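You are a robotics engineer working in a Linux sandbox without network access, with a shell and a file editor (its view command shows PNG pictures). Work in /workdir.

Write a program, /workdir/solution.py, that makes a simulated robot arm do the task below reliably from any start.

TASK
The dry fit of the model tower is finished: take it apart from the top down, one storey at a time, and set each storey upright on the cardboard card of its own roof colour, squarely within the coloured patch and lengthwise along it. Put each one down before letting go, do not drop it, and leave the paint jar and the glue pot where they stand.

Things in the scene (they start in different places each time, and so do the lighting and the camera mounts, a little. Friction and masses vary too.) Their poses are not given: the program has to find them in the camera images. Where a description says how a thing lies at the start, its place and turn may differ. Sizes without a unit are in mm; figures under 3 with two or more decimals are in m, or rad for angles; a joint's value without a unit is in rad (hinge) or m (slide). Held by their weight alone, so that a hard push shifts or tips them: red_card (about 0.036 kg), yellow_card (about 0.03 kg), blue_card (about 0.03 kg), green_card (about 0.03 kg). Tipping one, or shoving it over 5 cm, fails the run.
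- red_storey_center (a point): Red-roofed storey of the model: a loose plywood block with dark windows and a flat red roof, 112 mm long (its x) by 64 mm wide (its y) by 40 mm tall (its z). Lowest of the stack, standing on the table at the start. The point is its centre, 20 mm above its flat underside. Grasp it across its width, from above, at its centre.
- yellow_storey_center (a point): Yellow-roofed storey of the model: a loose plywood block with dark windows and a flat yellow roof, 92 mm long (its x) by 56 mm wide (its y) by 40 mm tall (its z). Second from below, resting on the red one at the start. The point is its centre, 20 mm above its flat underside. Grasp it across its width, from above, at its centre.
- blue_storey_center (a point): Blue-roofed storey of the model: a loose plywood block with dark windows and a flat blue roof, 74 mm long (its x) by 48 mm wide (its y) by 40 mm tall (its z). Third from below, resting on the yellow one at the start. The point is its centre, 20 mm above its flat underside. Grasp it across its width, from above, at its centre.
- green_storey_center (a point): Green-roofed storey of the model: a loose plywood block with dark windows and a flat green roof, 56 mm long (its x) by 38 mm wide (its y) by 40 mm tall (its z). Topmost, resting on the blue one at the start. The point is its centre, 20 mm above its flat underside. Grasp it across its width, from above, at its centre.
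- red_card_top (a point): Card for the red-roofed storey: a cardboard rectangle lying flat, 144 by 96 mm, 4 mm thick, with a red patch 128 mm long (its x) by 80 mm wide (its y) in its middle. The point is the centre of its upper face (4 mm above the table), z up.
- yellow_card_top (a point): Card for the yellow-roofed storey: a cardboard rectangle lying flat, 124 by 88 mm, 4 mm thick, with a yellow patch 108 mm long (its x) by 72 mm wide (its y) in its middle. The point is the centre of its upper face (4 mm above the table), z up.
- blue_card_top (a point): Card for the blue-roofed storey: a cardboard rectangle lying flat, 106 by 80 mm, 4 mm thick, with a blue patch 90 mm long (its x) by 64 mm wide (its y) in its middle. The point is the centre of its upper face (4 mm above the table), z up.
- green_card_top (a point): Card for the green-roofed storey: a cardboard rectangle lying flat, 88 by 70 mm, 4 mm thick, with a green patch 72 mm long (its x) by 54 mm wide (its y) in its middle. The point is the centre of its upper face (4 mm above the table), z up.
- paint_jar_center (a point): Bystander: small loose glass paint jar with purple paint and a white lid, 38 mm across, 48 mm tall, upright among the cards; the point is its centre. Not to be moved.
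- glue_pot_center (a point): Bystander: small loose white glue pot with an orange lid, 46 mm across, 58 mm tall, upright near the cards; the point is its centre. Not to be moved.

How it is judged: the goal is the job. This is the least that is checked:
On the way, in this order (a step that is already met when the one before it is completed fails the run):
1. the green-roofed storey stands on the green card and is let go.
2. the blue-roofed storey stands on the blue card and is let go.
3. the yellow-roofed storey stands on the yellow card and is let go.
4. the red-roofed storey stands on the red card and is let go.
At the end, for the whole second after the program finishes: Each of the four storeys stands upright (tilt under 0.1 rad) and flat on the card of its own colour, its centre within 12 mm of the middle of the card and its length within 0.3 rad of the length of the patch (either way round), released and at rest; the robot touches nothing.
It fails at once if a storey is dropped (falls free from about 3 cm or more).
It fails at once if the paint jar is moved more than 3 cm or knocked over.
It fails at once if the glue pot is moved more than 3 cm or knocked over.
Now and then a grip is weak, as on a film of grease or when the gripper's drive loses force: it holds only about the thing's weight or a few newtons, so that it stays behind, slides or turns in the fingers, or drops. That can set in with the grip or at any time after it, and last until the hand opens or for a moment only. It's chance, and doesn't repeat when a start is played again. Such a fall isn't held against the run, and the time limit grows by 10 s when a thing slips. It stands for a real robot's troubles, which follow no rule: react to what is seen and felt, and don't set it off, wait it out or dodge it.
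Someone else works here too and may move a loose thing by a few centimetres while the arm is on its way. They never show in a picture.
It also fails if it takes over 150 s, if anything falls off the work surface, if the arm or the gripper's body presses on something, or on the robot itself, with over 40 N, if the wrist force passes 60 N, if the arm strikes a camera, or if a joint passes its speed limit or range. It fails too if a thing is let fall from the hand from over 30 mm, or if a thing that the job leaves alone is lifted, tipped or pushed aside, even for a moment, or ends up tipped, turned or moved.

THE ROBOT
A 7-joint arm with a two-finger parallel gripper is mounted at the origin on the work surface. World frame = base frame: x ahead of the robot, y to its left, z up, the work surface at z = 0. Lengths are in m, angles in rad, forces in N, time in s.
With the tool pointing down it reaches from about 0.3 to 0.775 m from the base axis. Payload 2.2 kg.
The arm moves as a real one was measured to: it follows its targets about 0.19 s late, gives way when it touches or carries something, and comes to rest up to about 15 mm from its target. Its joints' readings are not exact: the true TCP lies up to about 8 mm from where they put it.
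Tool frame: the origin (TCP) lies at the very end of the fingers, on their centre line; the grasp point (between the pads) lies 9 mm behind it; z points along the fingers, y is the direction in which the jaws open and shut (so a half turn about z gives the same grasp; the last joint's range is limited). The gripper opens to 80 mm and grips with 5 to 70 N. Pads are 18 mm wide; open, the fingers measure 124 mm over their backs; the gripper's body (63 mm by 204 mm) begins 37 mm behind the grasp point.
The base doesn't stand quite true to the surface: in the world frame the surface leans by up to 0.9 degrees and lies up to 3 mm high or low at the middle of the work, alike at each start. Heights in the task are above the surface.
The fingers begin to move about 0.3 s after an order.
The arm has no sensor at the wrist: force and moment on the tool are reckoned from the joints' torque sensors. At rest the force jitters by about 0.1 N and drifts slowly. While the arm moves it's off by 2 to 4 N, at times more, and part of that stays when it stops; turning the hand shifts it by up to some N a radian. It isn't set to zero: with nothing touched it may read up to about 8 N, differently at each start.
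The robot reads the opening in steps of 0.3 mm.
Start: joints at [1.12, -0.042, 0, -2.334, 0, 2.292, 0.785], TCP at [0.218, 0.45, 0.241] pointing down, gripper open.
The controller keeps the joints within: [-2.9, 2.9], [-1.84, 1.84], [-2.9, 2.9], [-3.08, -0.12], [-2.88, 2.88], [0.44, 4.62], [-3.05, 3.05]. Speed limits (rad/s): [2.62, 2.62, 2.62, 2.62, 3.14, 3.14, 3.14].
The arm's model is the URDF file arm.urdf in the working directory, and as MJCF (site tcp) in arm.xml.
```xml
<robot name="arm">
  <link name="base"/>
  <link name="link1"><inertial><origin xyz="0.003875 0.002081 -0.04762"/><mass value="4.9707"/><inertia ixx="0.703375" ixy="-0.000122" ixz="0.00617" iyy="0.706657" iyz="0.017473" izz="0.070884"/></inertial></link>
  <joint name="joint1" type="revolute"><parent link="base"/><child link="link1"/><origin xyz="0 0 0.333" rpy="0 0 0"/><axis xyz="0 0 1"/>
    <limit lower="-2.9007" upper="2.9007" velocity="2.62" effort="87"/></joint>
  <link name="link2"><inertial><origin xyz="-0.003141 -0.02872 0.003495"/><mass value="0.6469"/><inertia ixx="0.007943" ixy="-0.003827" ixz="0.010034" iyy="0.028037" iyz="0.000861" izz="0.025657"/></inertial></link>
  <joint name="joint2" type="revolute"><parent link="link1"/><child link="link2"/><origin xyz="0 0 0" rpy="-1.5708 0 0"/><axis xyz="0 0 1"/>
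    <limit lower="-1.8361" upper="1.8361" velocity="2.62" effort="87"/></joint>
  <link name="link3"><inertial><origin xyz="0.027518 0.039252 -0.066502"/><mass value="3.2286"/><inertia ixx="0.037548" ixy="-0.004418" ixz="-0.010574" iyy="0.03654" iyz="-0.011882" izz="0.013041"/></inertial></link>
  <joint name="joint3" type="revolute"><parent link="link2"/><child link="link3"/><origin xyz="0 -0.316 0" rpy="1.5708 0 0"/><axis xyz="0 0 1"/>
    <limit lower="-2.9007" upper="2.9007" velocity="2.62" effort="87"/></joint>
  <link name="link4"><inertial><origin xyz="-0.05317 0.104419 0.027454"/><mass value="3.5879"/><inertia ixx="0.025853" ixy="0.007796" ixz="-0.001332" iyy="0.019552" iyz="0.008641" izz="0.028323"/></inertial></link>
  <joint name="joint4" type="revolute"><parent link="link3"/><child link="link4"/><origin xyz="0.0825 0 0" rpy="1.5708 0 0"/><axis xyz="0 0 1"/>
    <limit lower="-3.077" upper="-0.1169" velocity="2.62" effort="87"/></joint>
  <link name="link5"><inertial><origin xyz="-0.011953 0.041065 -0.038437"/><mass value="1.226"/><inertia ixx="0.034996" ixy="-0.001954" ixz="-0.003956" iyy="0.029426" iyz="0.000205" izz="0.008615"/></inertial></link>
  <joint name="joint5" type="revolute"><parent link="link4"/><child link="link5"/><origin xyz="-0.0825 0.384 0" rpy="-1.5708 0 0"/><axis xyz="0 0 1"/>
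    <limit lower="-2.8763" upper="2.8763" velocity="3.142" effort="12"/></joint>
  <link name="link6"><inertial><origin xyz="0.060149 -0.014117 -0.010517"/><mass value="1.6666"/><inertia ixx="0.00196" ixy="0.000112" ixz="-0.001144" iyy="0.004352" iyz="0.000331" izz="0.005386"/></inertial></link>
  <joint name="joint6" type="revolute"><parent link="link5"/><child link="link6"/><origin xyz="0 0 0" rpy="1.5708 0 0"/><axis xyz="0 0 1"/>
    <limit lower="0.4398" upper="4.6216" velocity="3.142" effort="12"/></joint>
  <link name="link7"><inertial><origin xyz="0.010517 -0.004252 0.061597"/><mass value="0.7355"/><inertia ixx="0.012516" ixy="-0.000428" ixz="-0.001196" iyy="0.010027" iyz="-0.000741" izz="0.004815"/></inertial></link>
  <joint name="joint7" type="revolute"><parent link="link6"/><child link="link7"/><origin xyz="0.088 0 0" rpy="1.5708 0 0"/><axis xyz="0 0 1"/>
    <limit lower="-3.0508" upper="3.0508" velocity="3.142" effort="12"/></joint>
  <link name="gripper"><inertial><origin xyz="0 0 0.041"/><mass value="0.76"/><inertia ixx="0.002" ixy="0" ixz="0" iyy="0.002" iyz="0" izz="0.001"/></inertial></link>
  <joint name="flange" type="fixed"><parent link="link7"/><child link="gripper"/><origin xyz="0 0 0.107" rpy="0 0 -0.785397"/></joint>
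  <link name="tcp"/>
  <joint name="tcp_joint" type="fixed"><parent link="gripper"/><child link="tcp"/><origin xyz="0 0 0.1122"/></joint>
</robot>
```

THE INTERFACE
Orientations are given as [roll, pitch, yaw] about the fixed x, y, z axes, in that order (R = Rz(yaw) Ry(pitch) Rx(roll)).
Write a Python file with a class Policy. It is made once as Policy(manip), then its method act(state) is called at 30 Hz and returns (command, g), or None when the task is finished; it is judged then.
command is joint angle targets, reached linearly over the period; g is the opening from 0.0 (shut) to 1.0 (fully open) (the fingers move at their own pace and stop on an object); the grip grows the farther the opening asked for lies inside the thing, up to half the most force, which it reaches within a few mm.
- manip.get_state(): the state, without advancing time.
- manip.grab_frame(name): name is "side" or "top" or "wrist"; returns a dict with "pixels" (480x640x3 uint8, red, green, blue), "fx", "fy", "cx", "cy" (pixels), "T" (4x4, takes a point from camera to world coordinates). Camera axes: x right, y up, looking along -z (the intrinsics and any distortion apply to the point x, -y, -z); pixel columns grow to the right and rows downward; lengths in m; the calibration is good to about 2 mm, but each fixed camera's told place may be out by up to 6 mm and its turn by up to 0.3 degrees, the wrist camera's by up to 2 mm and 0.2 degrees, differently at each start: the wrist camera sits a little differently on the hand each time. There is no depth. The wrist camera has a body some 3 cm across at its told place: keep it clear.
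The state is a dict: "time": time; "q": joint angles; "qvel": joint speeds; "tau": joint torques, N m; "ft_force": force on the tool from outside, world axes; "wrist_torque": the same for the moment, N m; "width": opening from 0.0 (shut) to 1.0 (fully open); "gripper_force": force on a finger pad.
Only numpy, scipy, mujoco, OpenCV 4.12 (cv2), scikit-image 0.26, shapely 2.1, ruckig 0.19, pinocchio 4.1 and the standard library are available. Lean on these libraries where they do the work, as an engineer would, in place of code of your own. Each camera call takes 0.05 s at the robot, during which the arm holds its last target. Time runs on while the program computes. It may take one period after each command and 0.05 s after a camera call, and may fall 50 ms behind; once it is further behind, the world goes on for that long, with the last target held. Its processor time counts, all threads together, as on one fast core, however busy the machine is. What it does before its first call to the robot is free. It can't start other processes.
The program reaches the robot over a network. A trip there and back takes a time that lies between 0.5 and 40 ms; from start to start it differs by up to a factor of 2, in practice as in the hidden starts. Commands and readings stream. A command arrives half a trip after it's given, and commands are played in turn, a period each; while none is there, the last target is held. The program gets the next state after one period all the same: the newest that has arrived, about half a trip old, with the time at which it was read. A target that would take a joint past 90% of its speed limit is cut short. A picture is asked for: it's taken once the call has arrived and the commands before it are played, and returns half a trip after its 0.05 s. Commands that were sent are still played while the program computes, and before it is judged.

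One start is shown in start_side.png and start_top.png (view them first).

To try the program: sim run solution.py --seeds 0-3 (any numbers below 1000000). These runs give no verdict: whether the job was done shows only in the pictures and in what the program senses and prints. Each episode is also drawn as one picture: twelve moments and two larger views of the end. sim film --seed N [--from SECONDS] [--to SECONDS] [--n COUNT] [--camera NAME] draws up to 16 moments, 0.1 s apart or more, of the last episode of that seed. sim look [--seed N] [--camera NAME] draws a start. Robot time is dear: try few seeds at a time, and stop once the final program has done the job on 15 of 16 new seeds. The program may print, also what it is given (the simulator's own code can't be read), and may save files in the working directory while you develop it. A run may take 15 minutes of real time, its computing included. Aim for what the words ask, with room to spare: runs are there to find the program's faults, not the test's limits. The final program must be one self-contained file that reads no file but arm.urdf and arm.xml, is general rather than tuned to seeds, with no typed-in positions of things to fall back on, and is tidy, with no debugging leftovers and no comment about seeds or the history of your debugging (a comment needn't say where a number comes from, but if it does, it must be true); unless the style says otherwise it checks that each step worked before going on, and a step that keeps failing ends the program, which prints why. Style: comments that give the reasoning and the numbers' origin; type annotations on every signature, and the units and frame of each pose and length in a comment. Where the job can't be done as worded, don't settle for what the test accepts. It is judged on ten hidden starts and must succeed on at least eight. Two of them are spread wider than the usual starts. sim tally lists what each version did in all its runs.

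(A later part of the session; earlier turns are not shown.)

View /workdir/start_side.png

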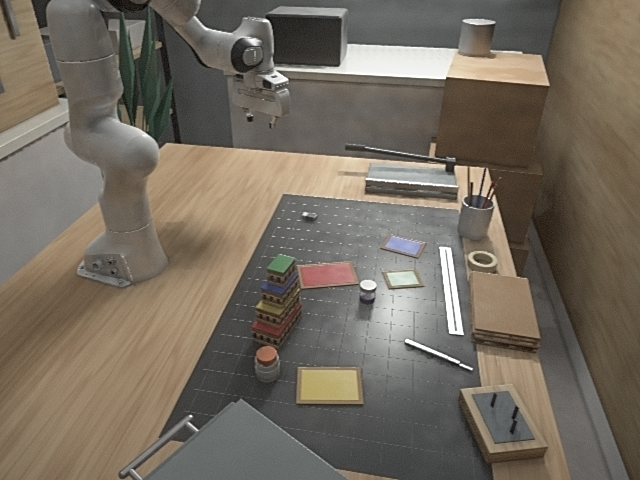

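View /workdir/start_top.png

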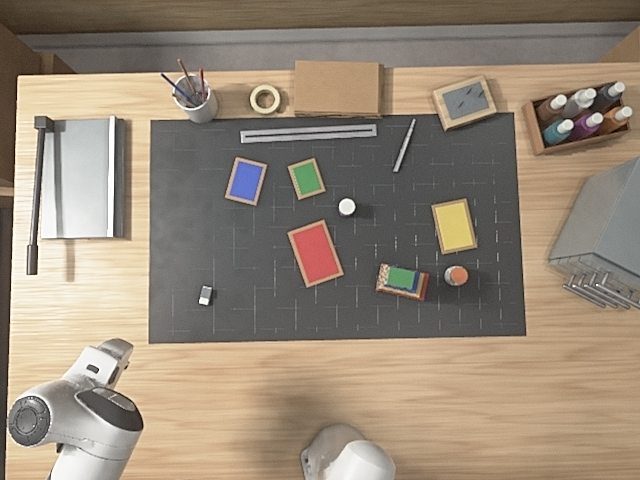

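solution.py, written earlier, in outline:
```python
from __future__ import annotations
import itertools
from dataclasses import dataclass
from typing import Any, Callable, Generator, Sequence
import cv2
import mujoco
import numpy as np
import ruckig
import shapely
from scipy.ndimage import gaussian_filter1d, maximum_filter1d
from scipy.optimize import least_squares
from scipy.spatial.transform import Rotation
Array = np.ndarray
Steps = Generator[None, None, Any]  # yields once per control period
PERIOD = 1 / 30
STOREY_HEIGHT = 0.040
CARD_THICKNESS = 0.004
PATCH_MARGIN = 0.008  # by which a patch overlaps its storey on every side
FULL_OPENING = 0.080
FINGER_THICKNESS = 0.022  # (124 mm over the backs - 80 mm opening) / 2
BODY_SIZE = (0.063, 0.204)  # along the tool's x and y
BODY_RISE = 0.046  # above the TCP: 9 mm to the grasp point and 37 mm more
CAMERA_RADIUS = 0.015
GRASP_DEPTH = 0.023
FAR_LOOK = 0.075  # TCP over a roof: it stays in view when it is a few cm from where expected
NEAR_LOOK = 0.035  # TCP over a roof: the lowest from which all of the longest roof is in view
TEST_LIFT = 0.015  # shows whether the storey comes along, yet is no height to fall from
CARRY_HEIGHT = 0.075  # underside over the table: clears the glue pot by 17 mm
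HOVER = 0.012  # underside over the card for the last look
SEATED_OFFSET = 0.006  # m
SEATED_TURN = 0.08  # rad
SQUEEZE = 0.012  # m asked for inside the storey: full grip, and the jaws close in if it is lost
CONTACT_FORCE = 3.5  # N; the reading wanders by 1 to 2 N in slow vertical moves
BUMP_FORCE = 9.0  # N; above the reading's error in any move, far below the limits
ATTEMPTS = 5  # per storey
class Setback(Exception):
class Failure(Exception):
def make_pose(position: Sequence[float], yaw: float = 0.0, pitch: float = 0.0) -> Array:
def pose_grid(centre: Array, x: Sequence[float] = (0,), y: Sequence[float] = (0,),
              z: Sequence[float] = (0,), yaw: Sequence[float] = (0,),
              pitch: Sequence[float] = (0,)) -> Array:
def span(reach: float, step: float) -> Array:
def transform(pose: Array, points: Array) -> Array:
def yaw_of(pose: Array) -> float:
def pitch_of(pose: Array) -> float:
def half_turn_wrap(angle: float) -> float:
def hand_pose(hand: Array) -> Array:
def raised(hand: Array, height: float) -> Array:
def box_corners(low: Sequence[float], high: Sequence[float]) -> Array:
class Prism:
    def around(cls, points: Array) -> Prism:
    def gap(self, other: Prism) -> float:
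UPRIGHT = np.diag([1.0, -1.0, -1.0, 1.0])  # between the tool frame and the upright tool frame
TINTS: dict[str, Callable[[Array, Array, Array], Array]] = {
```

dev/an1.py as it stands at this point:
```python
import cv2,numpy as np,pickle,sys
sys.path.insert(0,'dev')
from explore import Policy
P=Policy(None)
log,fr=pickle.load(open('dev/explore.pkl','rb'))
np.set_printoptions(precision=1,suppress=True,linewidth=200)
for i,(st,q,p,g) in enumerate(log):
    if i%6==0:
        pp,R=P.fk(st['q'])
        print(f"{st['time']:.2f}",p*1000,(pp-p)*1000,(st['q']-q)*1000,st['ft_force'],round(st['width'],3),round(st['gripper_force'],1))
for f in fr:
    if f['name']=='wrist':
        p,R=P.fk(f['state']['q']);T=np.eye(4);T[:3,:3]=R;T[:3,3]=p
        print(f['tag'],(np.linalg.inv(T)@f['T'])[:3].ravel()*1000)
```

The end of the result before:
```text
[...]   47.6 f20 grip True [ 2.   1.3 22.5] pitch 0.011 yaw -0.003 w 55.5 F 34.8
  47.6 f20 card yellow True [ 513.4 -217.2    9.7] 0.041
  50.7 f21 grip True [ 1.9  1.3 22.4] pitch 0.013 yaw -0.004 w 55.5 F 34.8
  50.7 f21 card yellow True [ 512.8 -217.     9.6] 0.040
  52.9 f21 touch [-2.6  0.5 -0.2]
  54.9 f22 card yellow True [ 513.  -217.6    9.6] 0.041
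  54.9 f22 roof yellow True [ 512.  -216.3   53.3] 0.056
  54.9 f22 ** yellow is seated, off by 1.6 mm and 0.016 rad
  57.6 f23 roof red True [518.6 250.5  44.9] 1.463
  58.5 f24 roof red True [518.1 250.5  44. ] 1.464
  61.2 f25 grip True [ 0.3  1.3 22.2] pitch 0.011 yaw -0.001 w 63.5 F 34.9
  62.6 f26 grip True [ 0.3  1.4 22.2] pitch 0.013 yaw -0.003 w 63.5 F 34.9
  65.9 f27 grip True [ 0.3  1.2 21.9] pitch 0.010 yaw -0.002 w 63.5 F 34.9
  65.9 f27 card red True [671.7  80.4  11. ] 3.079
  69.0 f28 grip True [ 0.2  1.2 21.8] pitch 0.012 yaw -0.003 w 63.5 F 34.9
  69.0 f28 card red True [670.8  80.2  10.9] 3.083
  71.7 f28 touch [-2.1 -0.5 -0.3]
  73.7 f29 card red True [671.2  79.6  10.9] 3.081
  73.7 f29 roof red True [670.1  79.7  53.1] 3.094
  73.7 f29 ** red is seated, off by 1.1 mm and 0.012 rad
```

```bash
cd /workdir; cat > dev/trace.py <<'EOF'
import pickle,sys,numpy as np
np.set_printoptions(precision=1,suppress=True,linewidth=200)
log,fr=pickle.load(open(f'dev/rec/{sys.argv[1]}.pkl','rb')); a,b=map(float,sys.argv[2:4]); k=int(sys.argv[4]) if len(sys.argv)>4 else 2
for st,h,t,o,held,touch,c in log[::k]:
    if a<=st['time']<=b: print(f"{st['time']:.2f}",h[:3]*1000,(t[:3,3]-h[:3])*1000,st['ft_force'],np.round(st['wrist_torque']*10,1),f"w{st['width']*80:.1f} F{st['gripper_force']:.1f}",int(held),int(touch),f"v{abs(st['qvel']).max():.3f}")
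EOF
python dev/trace.py 2168317 9.8 15.5 3; echo;  python dev/trace.py 2168317 47.5 51.5 2; echo; python dev/trace.py 2168351 30 34 3
cat > dev/show.py <<'EOF'
import pickle,sys,numpy as np,cv2
sys.path.insert(0,'.')
from solution import *
log,fr=pickle.load(open(f'dev/rec/{sys.argv[1]}.pkl','rb')); ims=[]
S=Policy(None).storeys
for i in map(int,sys.argv[2:]):
    f=fr[i]; n=fr[min(i+1,len(fr)-1)]; im=f['pixels'][...,::-1].copy(); v=View(f)
    tool=v.pose@np.linalg.inv(f['mount'])
    for s,(p,c) in zip(S,n['poses']):
        if f['held']==s.colour: p=tool@n['grip']
        for face,q in((s.roof,p),(s.patch,c)):
            for u in v.project(transform(q,face.rim)):
                if 0<u[0]<638 and 0<u[1]<478: cv2.circle(im,(int(u[0]+.5),int(u[1]+.5)),1,(255,0,255) if face is s.roof else (255,255,0),-1)
    cv2.putText(im,f"{i} t={f['state']['time']:.1f}",(5,20),0,.7,(255,255,255),2); ims.append(im)
while len(ims)%3: ims.append(ims[0]*0)
cv2.imwrite('m.png',np.vstack([np.hstack(ims[i:i+3]) for i in range(0,len(ims),3)]))
EOF
python dev/show.py 2168317 3 5 6 7 8 20 21 22 24 27 28 29
```

View /workdir/m.png

View /workdir/pics/film_3_1.png

```text
9.88 [457.5 -20.6  98.2] [-0.4  0.8 -0. ] [-2.6 -3.3 -4.3] [-4.7  1.8 -0.2] w37.6 F35.0 1 0 v0.006
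10.04 [455.4 -21.   98.2] [ 1.7  1.2 -0. ] [-2.8 -3.5 -4. ] [-5.   2.2 -0.2] w37.6 F35.0 1 0 v0.002
10.14 [449.  -22.3  98.2] [ 8.1  2.5 -0.1] [-2.6 -3.3 -3.9] [-4.8  1.9 -0.2] w37.6 F35.0 1 0 v0.008
10.24 [442.3 -23.7  98.2] [13.8  3.8 -0.7] [-2.1 -3.2 -3.8] [-4.6  1.4 -0.2] w37.6 F35.0 1 0 v0.060
10.34 [439.9 -24.2  98.2] [12.7  3.5 -2.2] [-2.3 -3.  -3.7] [-4.4  1.9 -0.2] w37.6 F35.0 1 0 v0.143
10.44 [439.8 -24.2  98.1] [ 7.4  2.1 -3.4] [-2.7 -1.9 -4. ] [-2.7  2.  -0.5] w37.6 F3.6 1 0 v0.163
10.54 [439.8 -24.2  97. ] [ 3.   1.  -2.4] [-3.1 -2.2 -4.2] [-2.5  2.7 -0.7] w37.6 F35.0 1 0 v0.106
10.64 [439.8 -24.2  91.9] [1.  1.2 3.4] [-2.6 -2.2 -4. ] [-2.8  1.8 -0.3] w37.6 F35.0 1 0 v0.050
10.74 [439.8 -24.2  82.4] [ 0.5  1.2 13.2] [-2.5 -2.1 -3.6] [-2.5  1.9 -0.5] w37.6 F35.0 1 0 v0.040
10.84 [439.8 -24.2  70.6] [ 0.1  1.2 23.1] [-2.8 -2.  -2.3] [-2.9  2.9 -0.7] w37.6 F35.0 1 0 v0.138
10.94 [439.8 -24.2  58.6] [-0.2  1.2 29.7] [-3.3 -1.9 -3.1] [-2.2  3.6 -1. ] w37.6 F35.0 1 0 v0.219
11.04 [439.8 -24.2  47.1] [-0.7  1.2 31.8] [-3.  -2.5 -3.1] [-3.5  3.  -0.8] w37.6 F35.0 1 0 v0.307
11.14 [439.8 -24.2  38.6] [-2.1  1.3 28. ] [-4.2 -2.6 -3.1] [-3.7  4.6 -1.1] w37.6 F35.0 1 0 v0.355
11.24 [439.8 -24.2  34.9] [-3.8  1.4 18.9] [-4.2 -2.8 -4.4] [-3.9  4.6 -1. ] w37.6 F35.0 1 0 v0.354
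11.34 [439.8 -24.2  34.3] [-4.6  1.4  8.4] [-4.5 -1.8 -4.6] [-2.4  5.2 -1.3] w37.6 F35.0 1 0 v0.290
11.44 [439.8 -24.2  34.3] [-4.6  1.4  0.9] [-3.8 -2.2 -4.5] [-2.8  4.  -1. ] w37.6 F35.0 1 0 v0.176
11.54 [439.8 -24.2  34.3] [-3.9  1.4 -1.7] [-3.7 -1.9 -4.6] [-2.4  3.8 -1. ] w37.6 F35.0 1 0 v0.026
11.64 [439.8 -24.2  34.3] [-2.2  1.3 -0.9] [-4.1 -1.9 -3.7] [-2.2  4.4 -1.4] w37.6 F35.0 1 0 v0.023
11.74 [439.8 -24.2  34.3] [-1.7  1.3 -0.7] [-3.9 -2.  -4.3] [-2.5  4.1 -1.1] w37.6 F35.0 1 0 v0.003
11.84 [439.8 -24.2  34.3] [-1.6  1.3 -0.6] [-3.8 -2.1 -4.3] [-2.3  3.9 -1.1] w37.6 F35.0 1 0 v0.006
11.94 [439.8 -24.2  34.3] [-1.4  1.3 -0.6] [-3.5 -1.7 -4.3] [-2.2  3.5 -1. ] w37.6 F35.0 1 0 v0.011
12.04 [439.8 -24.2  34.3] [-1.1  1.3 -0.5] [-3.6 -2.2 -4.5] [-2.5  3.6 -0.9] w37.6 F35.0 1 0 v0.012
12.14 [439.8 -24.2  34.3] [-0.9  1.3 -0.4] [-3.4 -2.1 -4.5] [-2.4  3.4 -0.9] w37.6 F35.0 1 0 v0.001
12.24 [439.8 -24.2  34.3] [-0.9  1.3 -0.4] [-3.5 -2.1 -4.6] [-2.3  3.5 -1. ] w37.6 F35.0 1 0 v0.001
12.34 [439.8 -24.2  34.3] [-0.8  1.3 -0.4] [-3.5 -2.  -4.4] [-2.2  3.7 -1. ] w37.6 F35.0 1 0 v0.009
12.44 [439.8 -24.2  34.3] [-0.7  1.3 -0.4] [-3.7 -1.7 -4.2] [-2.2  3.8 -1.1] w37.6 F35.0 1 0 v0.009
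12.54 [439.8 -24.2  34.3] [-0.8  1.3 -0.4] [-3.5 -2.  -4.3] [-2.2  3.7 -1.1] w37.6 F35.0 1 0 v0.001
12.64 [439.8 -24.2  34.3] [-0.7  1.3 -0.4] [-3.5 -1.9 -4.1] [-2.2  3.6 -1. ] w37.6 F35.0 1 0 v0.001
12.74 [439.8 -24.2  34.3] [-0.7  1.3 -0.4] [-3.4 -1.9 -4.2] [-2.2  3.5 -1. ] w37.6 F35.0 1 0 v0.001
12.84 [439.8 -24.2  34.3] [-0.7  1.3 -0.3] [-3.4 -1.9 -4.2] [-2.1  3.6 -1. ] w37.6 F35.0 1 0 v0.001
13.01 [439.9 -24.   34.3] [-0.9  1.  -0.4] [-3.2 -2.  -4.1] [-2.4  3.3 -0.9] w37.6 F35.0 1 0 v0.002
13.11 [440.9 -22.   34.3] [-1.8 -1.  -0.4] [-3.3 -1.9 -4.2] [-2.3  3.2 -0.9] w37.6 F35.0 1 0 v0.001
13.21 [441.3 -21.1  34.3] [-2.2 -1.9 -0.3] [-3.4 -2.2 -4.2] [-2.6  3.4 -0.8] w37.6 F35.0 1 0 v0.003
13.31 [441.3 -21.1  34.3] [-1.8 -1.3 -0.3] [-3.7 -2.6 -4.4] [-3.4  4.  -1. ] w37.6 F35.0 1 0 v0.022
13.41 [441.3 -21.1  34.3] [-1.2 -0.3 -0.2] [-4.3 -2.5 -4.1] [-3.1  5.1 -1.2] w37.6 F35.0 1 0 v0.022
13.51 [441.3 -21.1  34.3] [-0.9  0.3 -0.2] [-4.5 -2.1 -3.9] [-2.7  5.5 -1.4] w37.6 F35.0 1 0 v0.007
13.61 [441.3 -21.1  34. ] [-0.9  0.4  0.2] [-4.4 -2.1 -3.9] [-2.9  5.4 -1.3] w37.6 F35.0 1 1 v0.001
13.71 [441.3 -21.1  32.5] [-0.9  0.4  1.7] [-4.4 -2.5 -4. ] [-3.1  5.3 -1.3] w37.6 F35.0 1 1 v0.001
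13.81 [441.3 -21.1  30.7] [-1.   0.4  3.2] [-4.5 -2.3 -3.8] [-3.1  5.  -1.2] w37.6 F35.0 1 1 v0.014
13.91 [441.3 -21.1  28.9] [-1.4  0.4  4.1] [-4.3 -1.9 -3.2] [-2.6  5.2 -1.4] w37.6 F35.0 1 1 v0.034
14.01 [441.3 -21.1  27.1] [-1.8  0.4  4.4] [-4.3 -1.7 -3.2] [-2.3  5.1 -1.4] w37.6 F35.0 1 1 v0.047
14.11 [441.3 -21.1  25.3] [-2.1  0.4  4.4] [-4.3 -1.6 -3.1] [-2.2  5.1 -1.5] w37.6 F35.0 1 1 v0.056
14.21 [441.3 -21.1  23.5] [-2.2  0.4  4.3] [-4.1 -1.8 -2.9] [-2.3  4.9 -1.4] w37.6 F35.0 1 1 v0.058
14.31 [441.3 -21.1  27.3] [-1.5  0.4  0.2] [-4.9 -1.7 -0.8] [-2.5  6.6 -1.5] w37.6 F35.0 0 1 v0.010
14.41 [441.3 -21.1  27.3] [-0.9  0.4  0.4] [-4.3 -2.1 -3.1] [-3.2  5.  -1.3] w37.6 F35.0 0 1 v0.019
14.51 [441.3 -21.1  27.3] [-0.5  0.4  0.4] [-4.4 -2.2 -3.2] [-3.3  5.4 -1.4] w37.6 F35.0 0 1 v0.008
14.61 [441.3 -21.1  27.3] [-0.5  0.4  0.2] [-4.6 -2.4 -3. ] [-3.3  5.8 -1.4] w39.7 F0.0 0 1 v0.001
14.71 [441.3 -21.1  27.3] [-0.5  0.4  0.3] [-4.4 -2.3 -3.1] [-3.2  5.6 -1.4] w48.3 F0.0 0 1 v0.001
14.81 [441.3 -21.1  27.3] [-0.5  0.4  0.3] [-4.3 -2.3 -3.1] [-3.2  5.6 -1.3] w57.6 F0.0 0 1 v0.001
14.91 [441.3 -21.1  27.3] [-0.4  0.4  0.3] [-4.5 -2.3 -3.1] [-3.2  5.5 -1.3] w59.7 F0.0 0 1 v0.001
15.01 [441.3 -21.1  27.3] [-0.4  0.4  0.3] [-4.6 -2.3 -3. ] [-3.2  5.5 -1.3] w60.0 F0.0 0 1 v0.001
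15.11 [441.3 -21.1  28.2] [-0.4  0.4 -0.6] [-4.4 -2.3 -3.3] [-3.3  5.6 -1.3] w60.0 F0.0 0 0 v0.002
15.21 [441.3 -21.1  34.5] [-0.4  0.4 -6.8] [-4.6 -2.4 -3.2] [-3.4  5.7 -1.3] w60.0 F0.0 0 0 v0.002
15.31 [441.3 -21.1  47.4] [ -0.1   0.4 -19.5] [-4.4 -2.6 -3.5] [-3.7  5.2 -1.1] w60.0 F0.0 0 0 v0.019
15.41 [441.3 -21.1  62.3] [  0.2   0.3 -32.1] [-4.7 -2.7 -5. ] [-3.1  5.5 -1.3] w60.0 F0.0 0 0 v0.148

47.53 [429.2 179.3  34.5] [-1.2 -0.1 -1. ] [-3.8 -1.6 -4.7] [-1.6  4.3 -1. ] w55.5 F35.0 1 0 v0.002
47.67 [428.9 179.8  34.5] [-0.9 -0.6 -1. ] [-3.8 -1.4 -4.7] [-1.7  4.4 -0.9] w55.5 F35.0 1 0 v0.001
47.73 [428.5 180.2  34.5] [-0.5 -1.  -1. ] [-4.  -1.5 -4.7] [-1.7  4.5 -0.9] w55.5 F35.0 1 0 v0.002
47.80 [428.5 180.2  34.5] [-0.4 -0.8 -0.9] [-3.8 -1.8 -4.8] [-2.3  4.1 -0.7] w55.5 F35.0 1 0 v0.033
47.87 [428.5 180.2  34.5] [-0.2  0.  -0.7] [-3.1 -1.5 -4.3] [-1.8  3.4 -0.8] w55.5 F35.0 1 0 v0.028
47.93 [428.5 180.2  34.5] [-0.5  0.8 -0.7] [-2.8 -1.1 -4.7] [-1.4  2.9 -0.4] w55.5 F35.0 1 0 v0.022
48.00 [428.5 180.2  34.5] [-0.6  0.9 -0.7] [-2.7 -1.6 -4.8] [-1.8  2.2 -0.6] w55.5 F35.0 1 0 v0.004
48.07 [428.5 180.2  34.5] [-0.5  0.8 -0.7] [-2.5 -1.4 -4.9] [-1.9  2.3 -0.4] w55.5 F35.0 1 0 v0.001
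48.13 [428.5 180.2  34.5] [-0.5  0.8 -0.7] [-2.7 -1.5 -4.7] [-1.7  2.6 -0.5] w55.5 F35.0 1 0 v0.001
48.20 [428.5 180.2  34.5] [-0.5  0.8 -0.7] [-2.8 -1.2 -4.6] [-1.7  2.6 -0.5] w55.5 F35.0 1 0 v0.001
48.27 [428.5 180.2  34.5] [-0.5  0.8 -0.7] [-3.  -1.3 -4.6] [-1.8  2.7 -0.4] w55.5 F35.0 1 0 v0.001
48.33 [428.5 180.2  34.5] [-0.5  0.8 -0.7] [-2.7 -1.5 -4.6] [-1.8  2.8 -0.4] w55.5 F35.0 1 0 v0.001
48.40 [428.5 180.2  34.5] [-0.5  0.8 -0.7] [-2.7 -1.3 -4.8] [-1.7  2.7 -0.5] w55.5 F35.0 1 0 v0.002
48.47 [428.5 180.2  34.5] [-0.5  0.8 -0.7] [-2.7 -1.4 -4.7] [-1.8  2.5 -0.5] w55.5 F35.0 1 0 v0.006
48.53 [428.5 180.2  34.5] [-0.5  0.8 -0.7] [-2.9 -1.5 -4.7] [-1.9  2.7 -0.4] w55.5 F35.0 1 0 v0.009
48.60 [428.5 180.2  34.5] [-0.5  0.8 -0.7] [-2.6 -1.5 -4.9] [-1.8  2.7 -0.6] w55.5 F35.0 1 0 v0.008
48.67 [428.5 180.2  34.5] [-0.5  0.8 -0.6] [-2.8 -1.2 -4.6] [-1.6  2.7 -0.5] w55.5 F35.0 1 0 v0.002
48.73 [428.5 180.2  34.5] [-0.4  0.8 -0.5] [-2.7 -1.2 -4.6] [-1.4  2.5 -0.5] w55.5 F35.0 1 0 v0.004
48.80 [428.5 180.2  34.5] [-0.4  0.9 -0.4] [-2.6 -1.1 -4.6] [-1.4  2.4 -0.6] w55.5 F35.0 1 0 v0.003
48.87 [428.5 180.2  34.5] [-0.3  0.9 -0.4] [-2.5 -1.1 -4.4] [-1.1  2.5 -0.6] w55.5 F35.0 1 0 v0.006
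48.93 [428.5 180.2  34.5] [-0.3  0.9 -0.4] [-2.5 -1.  -4.5] [-1.2  2.4 -0.6] w55.5 F35.0 1 0 v0.001
49.00 [428.5 180.2  34.5] [-0.3  0.9 -0.4] [-2.6 -1.  -4.7] [-1.1  2.4 -0.5] w55.5 F35.0 1 0 v0.001
49.07 [428.5 180.2  34.5] [-0.3  0.9 -0.4] [-2.5 -1.  -4.4] [-1.1  2.5 -0.6] w55.5 F35.0 1 0 v0.002
49.13 [428.5 180.2  34.5] [-0.3  0.9 -0.4] [-2.7 -1.1 -4.4] [-1.2  2.6 -0.7] w55.5 F35.0 1 0 v0.001
49.20 [428.5 180.2  34.5] [-0.3  0.9 -0.4] [-2.8 -1.1 -4.5] [-1.1  2.7 -0.6] w55.5 F35.0 1 0 v0.001
49.27 [428.5 180.2  34.5] [-0.3  0.9 -0.4] [-2.8 -1.  -4.6] [-1.1  2.6 -0.6] w55.5 F35.0 1 0 v0.001
49.33 [428.5 180.2  34.4] [-0.3  0.9 -0.3] [-2.6 -0.9 -4.6] [-1.2  2.5 -0.6] w55.5 F35.0 1 1 v0.002
49.40 [428.5 180.2  33.8] [-0.3  0.9  0.4] [-2.7 -1.1 -4.5] [-1.1  2.5 -0.6] w55.5 F35.0 1 1 v0.001
49.47 [428.5 180.2  32.7] [-0.3  0.9  1.5] [-2.6 -1.1 -4.5] [-1.2  2.6 -0.5] w55.5 F35.0 1 1 v0.002
49.53 [428.5 180.2  31.5] [-0.3  0.9  2.7] [-2.8 -1.1 -4.5] [-1.2  2.5 -0.6] w55.5 F35.0 1 1 v0.001
49.60 [428.5 180.2  30.3] [-0.3  0.9  3.9] [-2.6 -1.  -4.6] [-1.1  2.5 -0.6] w55.5 F35.0 1 1 v0.001
49.67 [428.5 180.2  29.1] [-0.4  0.9  4.9] [-2.4 -1.  -4.6] [-1.   2.3 -0.6] w55.5 F35.0 1 1 v0.009
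49.73 [428.5 180.2  27.9] [-0.7  0.7  5.6] [-2.5 -0.7 -4.1] [-0.9  2.4 -0.7] w55.5 F35.0 1 1 v0.022
49.80 [428.5 180.2  26.7] [-1.1  0.6  6. ] [-2.5 -0.9 -4. ] [-0.9  2.5 -0.7] w55.5 F35.0 1 1 v0.035
49.87 [428.5 180.2  25.5] [-1.4  0.4  6.1] [-2.3 -1.3 -3.8] [-2.1  1.9 -0.3] w55.5 F35.0 1 1 v0.046
49.93 [428.5 180.2  24.3] [-1.7  0.2  6. ] [-2.4 -1.8 -3.6] [-2.9  2.3 -0.2] w55.5 F35.0 1 1 v0.053
50.00 [428.5 180.2  23.1] [-2.1  0.   5.8] [-2.4 -1.5 -3.2] [-2.3  2.6 -0.3] w55.5 F35.0 1 1 v0.055
50.07 [428.5 180.2  21.9] [-2.4 -0.2  5.6] [-2.3 -0.7 -3.8] [-1.   2.1 -0.6] w55.5 F35.0 1 1 v0.056
50.13 [428.5 180.2  20.7] [-2.7 -0.3  5.3] [-1.9 -1.1 -3.8] [-1.7  1.5 -0.3] w55.5 F35.0 1 1 v0.056
50.20 [428.5 180.2  24.9] [-2.8 -0.4  0. ] [-4.6 -0.8  2.1] [-3.1  4.9 -0.7] w55.5 F35.0 0 1 v0.061
50.27 [428.5 180.2  24.9] [-2.2 -0.2  0.1] [-3.2 -1.3 -1.1] [-2.7  3.4 -1. ] w55.5 F35.0 0 1 v0.012
50.33 [428.5 180.2  24.9] [-1.9 -0.1  0.3] [-3.3 -1.3 -2.6] [-2.3  3.5 -0.8] w55.5 F35.0 0 1 v0.015
50.40 [428.5 180.2  24.9] [-1.3  0.2  0.6] [-2.6 -0.6 -4.3] [-0.7  2.9 -0.8] w55.5 F35.0 0 1 v0.016
50.47 [428.5 180.2  24.9] [-0.9  0.3  0.7] [-2.9 -1.  -4.3] [-0.8  3.  -0.7] w55.5 F35.0 0 1 v0.005
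50.53 [428.5 180.2  24.9] [-0.9  0.3  0.7] [-3.1 -0.8 -4.1] [-0.7  3.3 -0.8] w55.9 F0.2 0 1 v0.003
50.60 [428.5 180.2  24.9] [-0.7  0.4  0.8] [-3.  -0.9 -3.4] [-0.9  3.1 -0.7] w60.0 F0.0 0 1 v0.008
50.67 [428.5 180.2  24.9] [-0.4  0.5  1. ] [-3.1 -0.7 -3.3] [-0.9  3.2 -0.7] w66.2 F0.0 0 1 v0.007
50.73 [428.5 180.2  24.9] [-0.2  0.6  1.1] [-3.2 -1.1 -3.5] [-1.2  3.2 -0.7] w72.8 F0.0 0 1 v0.005
50.80 [428.5 180.2  24.9] [-0.1  0.7  1.1] [-3.1 -1.2 -3.7] [-1.3  3.4 -0.7] w76.6 F0.0 0 1 v0.002
50.87 [428.5 180.2  24.9] [-0.1  0.7  1.1] [-3.  -1.2 -3.6] [-1.2  3.3 -0.7] w77.6 F0.0 0 1 v0.001
50.93 [428.5 180.2  24.9] [-0.1  0.7  1.1] [-3.1 -1.1 -3.8] [-1.2  3.2 -0.8] w77.9 F0.0 0 1 v0.001
51.00 [428.5 180.2  24.9] [-0.1  0.7  1.1] [-3.2 -1.2 -3.5] [-1.2  3.4 -0.7] w77.9 F0.0 0 0 v0.001
51.07 [428.5 180.2  25.8] [-0.1  0.7  0.2] [-3.2 -1.  -3.6] [-1.2  3.4 -0.7] w77.9 F0.0 0 0 v0.001
51.13 [428.5 180.2  29. ] [-0.1  0.7 -3. ] [-3.2 -1.1 -3.7] [-1.2  3.4 -0.8] w77.9 F0.0 0 0 v0.001
51.20 [428.5 180.2  35.8] [-0.   0.7 -9.7] [-3.1 -1.1 -3.8] [-1.1  3.3 -0.7] w77.9 F0.0 0 0 v0.002
51.27 [428.5 180.2  44.9] [  0.1   0.7 -18.6] [-3.2 -0.9 -4. ] [-0.8  3.5 -0.8] w77.9 F0.0 0 0 v0.021
51.33 [428.5 180.2  54.9] [  0.3   0.9 -27.4] [-2.8 -0.9 -5. ] [-0.4  2.7 -0.7] w77.9 F0.0 0 0 v0.095
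51.40 [428.5 180.2  64.8] [  0.7   1.1 -34.2] [-3.4 -1.  -5.6] [-0.4  3.1 -0.8] w77.9 F0.0 0 0 v0.194
51.47 [428.5 180.2  73.5] [  1.5   1.4 -37.4] [-3.4 -0.1 -5.2] [ 0.8  3.5 -1.2] w77.9 F0.0 0 0 v0.286

30.02 [492.5 397.8  82.9] [-0.1 -3.5 10.1] [-3.  -2.9 -1.7] [-0.   1.1 -3.3] w47.6 F34.8 1 0 v0.034
30.12 [492.5 397.8  71.5] [-1.2 -3.4 18.9] [-3.6 -2.7 -0.7] [-0.3  1.2 -3.1] w47.6 F34.8 1 0 v0.062
30.22 [492.5 397.8  59.5] [-1.6 -3.8 25.7] [-2.4 -1.3 -1.3] [ 0.4  1.4 -1.8] w47.6 F34.8 1 0 v0.130
30.32 [492.5 397.8  48.1] [-2.2 -4.1 28. ] [-3.4 -1.9 -1.2] [ 0.1  1.5 -2.5] w47.6 F34.8 1 0 v0.202
30.42 [492.5 397.8  39.9] [-3.  -4.6 24.3] [-1.3 -1.5 -1.1] [-0.1  0.3 -1.5] w47.6 F34.8 1 0 v0.248
30.52 [492.5 397.8  36.4] [-3.7 -5.  15. ] [-1.6 -1.5 -1.4] [-0.   0.3 -1.4] w47.6 F34.8 1 0 v0.254
30.62 [492.5 397.8  35.9] [-4.  -5.1  4.4] [-2.3 -2.8 -1.9] [-0.2  1.  -2.7] w47.6 F34.8 1 0 v0.205
30.72 [492.5 397.8  35.9] [-3.6 -4.5 -1.7] [-3.7 -1.7  1.2] [-1.8  3.4 -4.2] w47.6 F34.8 1 0 v0.072
30.82 [492.5 397.8  35.9] [-1.8 -2.8  0.1] [-2.4 -2.5 -1.9] [ 0.1  1.5 -2.7] w47.6 F34.8 1 0 v0.030
30.92 [492.5 397.8  35.9] [-1.3 -2.5  0.3] [-2.2 -2.5 -1.9] [ 0.2  1.4 -2.6] w47.6 F34.8 1 0 v0.010
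31.02 [492.5 397.8  35.9] [-1.7 -2.8 -0.7] [-2.2 -2.5 -1.7] [-0.   1.2 -2.7] w47.6 F34.8 1 0 v0.020
31.12 [492.5 397.8  35.9] [-1.8 -2.8 -1.2] [-2.1 -2.4 -1.3] [-0.4  0.8 -2.6] w47.6 F34.8 1 0 v0.008
31.22 [492.5 397.8  35.9] [-1.7 -2.7 -1.1] [-2.4 -2.5 -0.9] [-1.   1.4 -2.7] w47.6 F34.8 1 0 v0.007
31.32 [492.5 397.8  35.9] [-1.6 -2.6 -1.1] [-2.6 -2.8 -0.6] [-1.6  1.6 -3.1] w47.6 F34.8 1 0 v0.010
31.42 [492.5 397.8  35.9] [-1.5 -2.4 -1. ] [-2.5 -3.1 -0.2] [-2.2  1.5 -3.1] w47.6 F34.8 1 0 v0.014
31.52 [492.5 397.8  35.9] [-1.4 -2.3 -0.9] [-2.7 -3.3 -0.4] [-1.8  1.6 -3.2] w47.6 F34.8 1 0 v0.006
31.62 [492.5 397.8  35.9] [-1.2 -2.1 -0.9] [-3.1 -3.2 -0.1] [-2.3  1.5 -3.3] w47.6 F34.8 1 0 v0.005
31.72 [492.5 397.8  35.9] [-1.  -2.  -0.9] [-3.2 -3.4 -0.2] [-2.5  1.6 -3.2] w47.6 F34.8 1 0 v0.007
31.82 [492.5 397.8  35.9] [-0.9 -1.8 -0.8] [-3.4 -3.2 -0.1] [-2.3  1.7 -3.3] w47.6 F34.8 1 0 v0.009
31.92 [492.5 397.8  35.9] [-0.8 -1.7 -0.8] [-3.4 -2.9 -0.8] [-1.8  2.1 -3.3] w47.6 F34.8 1 0 v0.006
32.02 [492.5 397.8  35.9] [-0.6 -1.5 -0.8] [-3.3 -2.8 -0.5] [-2.   1.8 -3.1] w47.6 F34.8 1 0 v0.007
32.12 [492.5 397.8  35.9] [-0.6 -1.5 -0.7] [-3.3 -2.9 -1. ] [-1.5  1.7 -3.1] w47.6 F34.8 1 0 v0.001
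32.28 [492.2 397.5  35.9] [-0.2 -1.2 -0.7] [-3.4 -2.9 -0.8] [-1.6  1.7 -3.2] w47.6 F34.8 1 0 v0.003
32.38 [491.9 397.2  35.9] [ 0.2 -0.8 -0.7] [-3.5 -2.9 -1. ] [-1.6  1.9 -3.2] w47.6 F34.8 1 0 v0.018
32.48 [491.9 397.2  35.9] [ 0.7 -0.4 -0.5] [-3.4 -2.6 -1.5] [-0.3  1.2 -3. ] w47.6 F34.8 1 0 v0.037
32.58 [491.9 397.2  35.9] [ 0.8 -0.3 -0.4] [-3.9 -2.7 -1.1] [-0.7  1.6 -3.3] w47.6 F34.8 1 0 v0.002
32.68 [491.9 397.2  35.6] [ 0.8 -0.3 -0.1] [-3.8 -2.7 -1.2] [-0.8  1.5 -3.3] w47.6 F34.8 1 1 v0.001
32.78 [491.9 397.2  34.1] [ 0.8 -0.3  1.4] [-3.9 -2.8 -1.2] [-0.9  1.6 -3.2] w47.6 F34.8 1 1 v0.001
32.88 [491.9 397.2  32.3] [ 0.8 -0.3  3.1] [-3.7 -2.6 -0.1] [-1.3  1.2 -3.1] w47.6 F34.8 1 1 v0.003
32.98 [491.9 397.2  30.5] [ 0.8 -0.3  4.8] [-3.8 -2.6  2. ] [-3.1  1.4 -3.3] w47.6 F34.8 1 1 v0.001
33.08 [491.9 397.2  35.3] [ 0.8 -0.4 -0. ] [-4.3 -2.4  2.9] [-3.8  2.  -3.7] w47.6 F34.8 0 1 v0.005
33.18 [491.9 397.2  35.3] [ 0.8 -0.3 -0. ] [-4.4 -2.7  2.5] [-3.5  2.3 -3.9] w47.6 F34.8 0 1 v0.001
33.28 [491.9 397.2  35.3] [ 0.8 -0.3 -0. ] [-4.4 -2.7  2.2] [-3.5  2.3 -3.9] w47.6 F34.8 0 1 v0.001
33.38 [491.9 397.2  35.3] [ 0.8 -0.3  0. ] [-4.4 -2.8  2.1] [-2.5  2.2 -3.9] w49.7 F0.0 0 1 v0.001
33.48 [491.9 397.2  35.3] [ 0.8 -0.3  0. ] [-4.4 -3.   2. ] [-2.7  2.2 -3.8] w58.3 F0.0 0 1 v0.001
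33.58 [491.9 397.2  35.3] [ 0.8 -0.3  0. ] [-4.4 -2.8  2. ] [-2.7  2.2 -3.8] w67.6 F0.0 0 1 v0.001
33.68 [491.9 397.2  35.3] [ 0.8 -0.3  0. ] [-4.4 -3.1  2. ] [-2.7  2.2 -3.7] w69.7 F0.0 0 1 v0.001
33.78 [491.9 397.2  35.3] [ 0.8 -0.3  0. ] [-4.4 -2.9  2. ] [-2.6  2.2 -3.8] w70.0 F0.0 0 1 v0.001
33.88 [491.9 397.2  36.2] [ 0.8 -0.3 -0.9] [-4.7 -3.   1.8] [-2.6  2.2 -3.8] w70.0 F0.0 0 0 v0.001
33.98 [491.9 397.2  42.5] [ 0.8 -0.3 -7.1] [-4.4 -2.8  1.4] [-2.2  2.2 -3.8] w70.0 F0.0 0 0 v0.001
```

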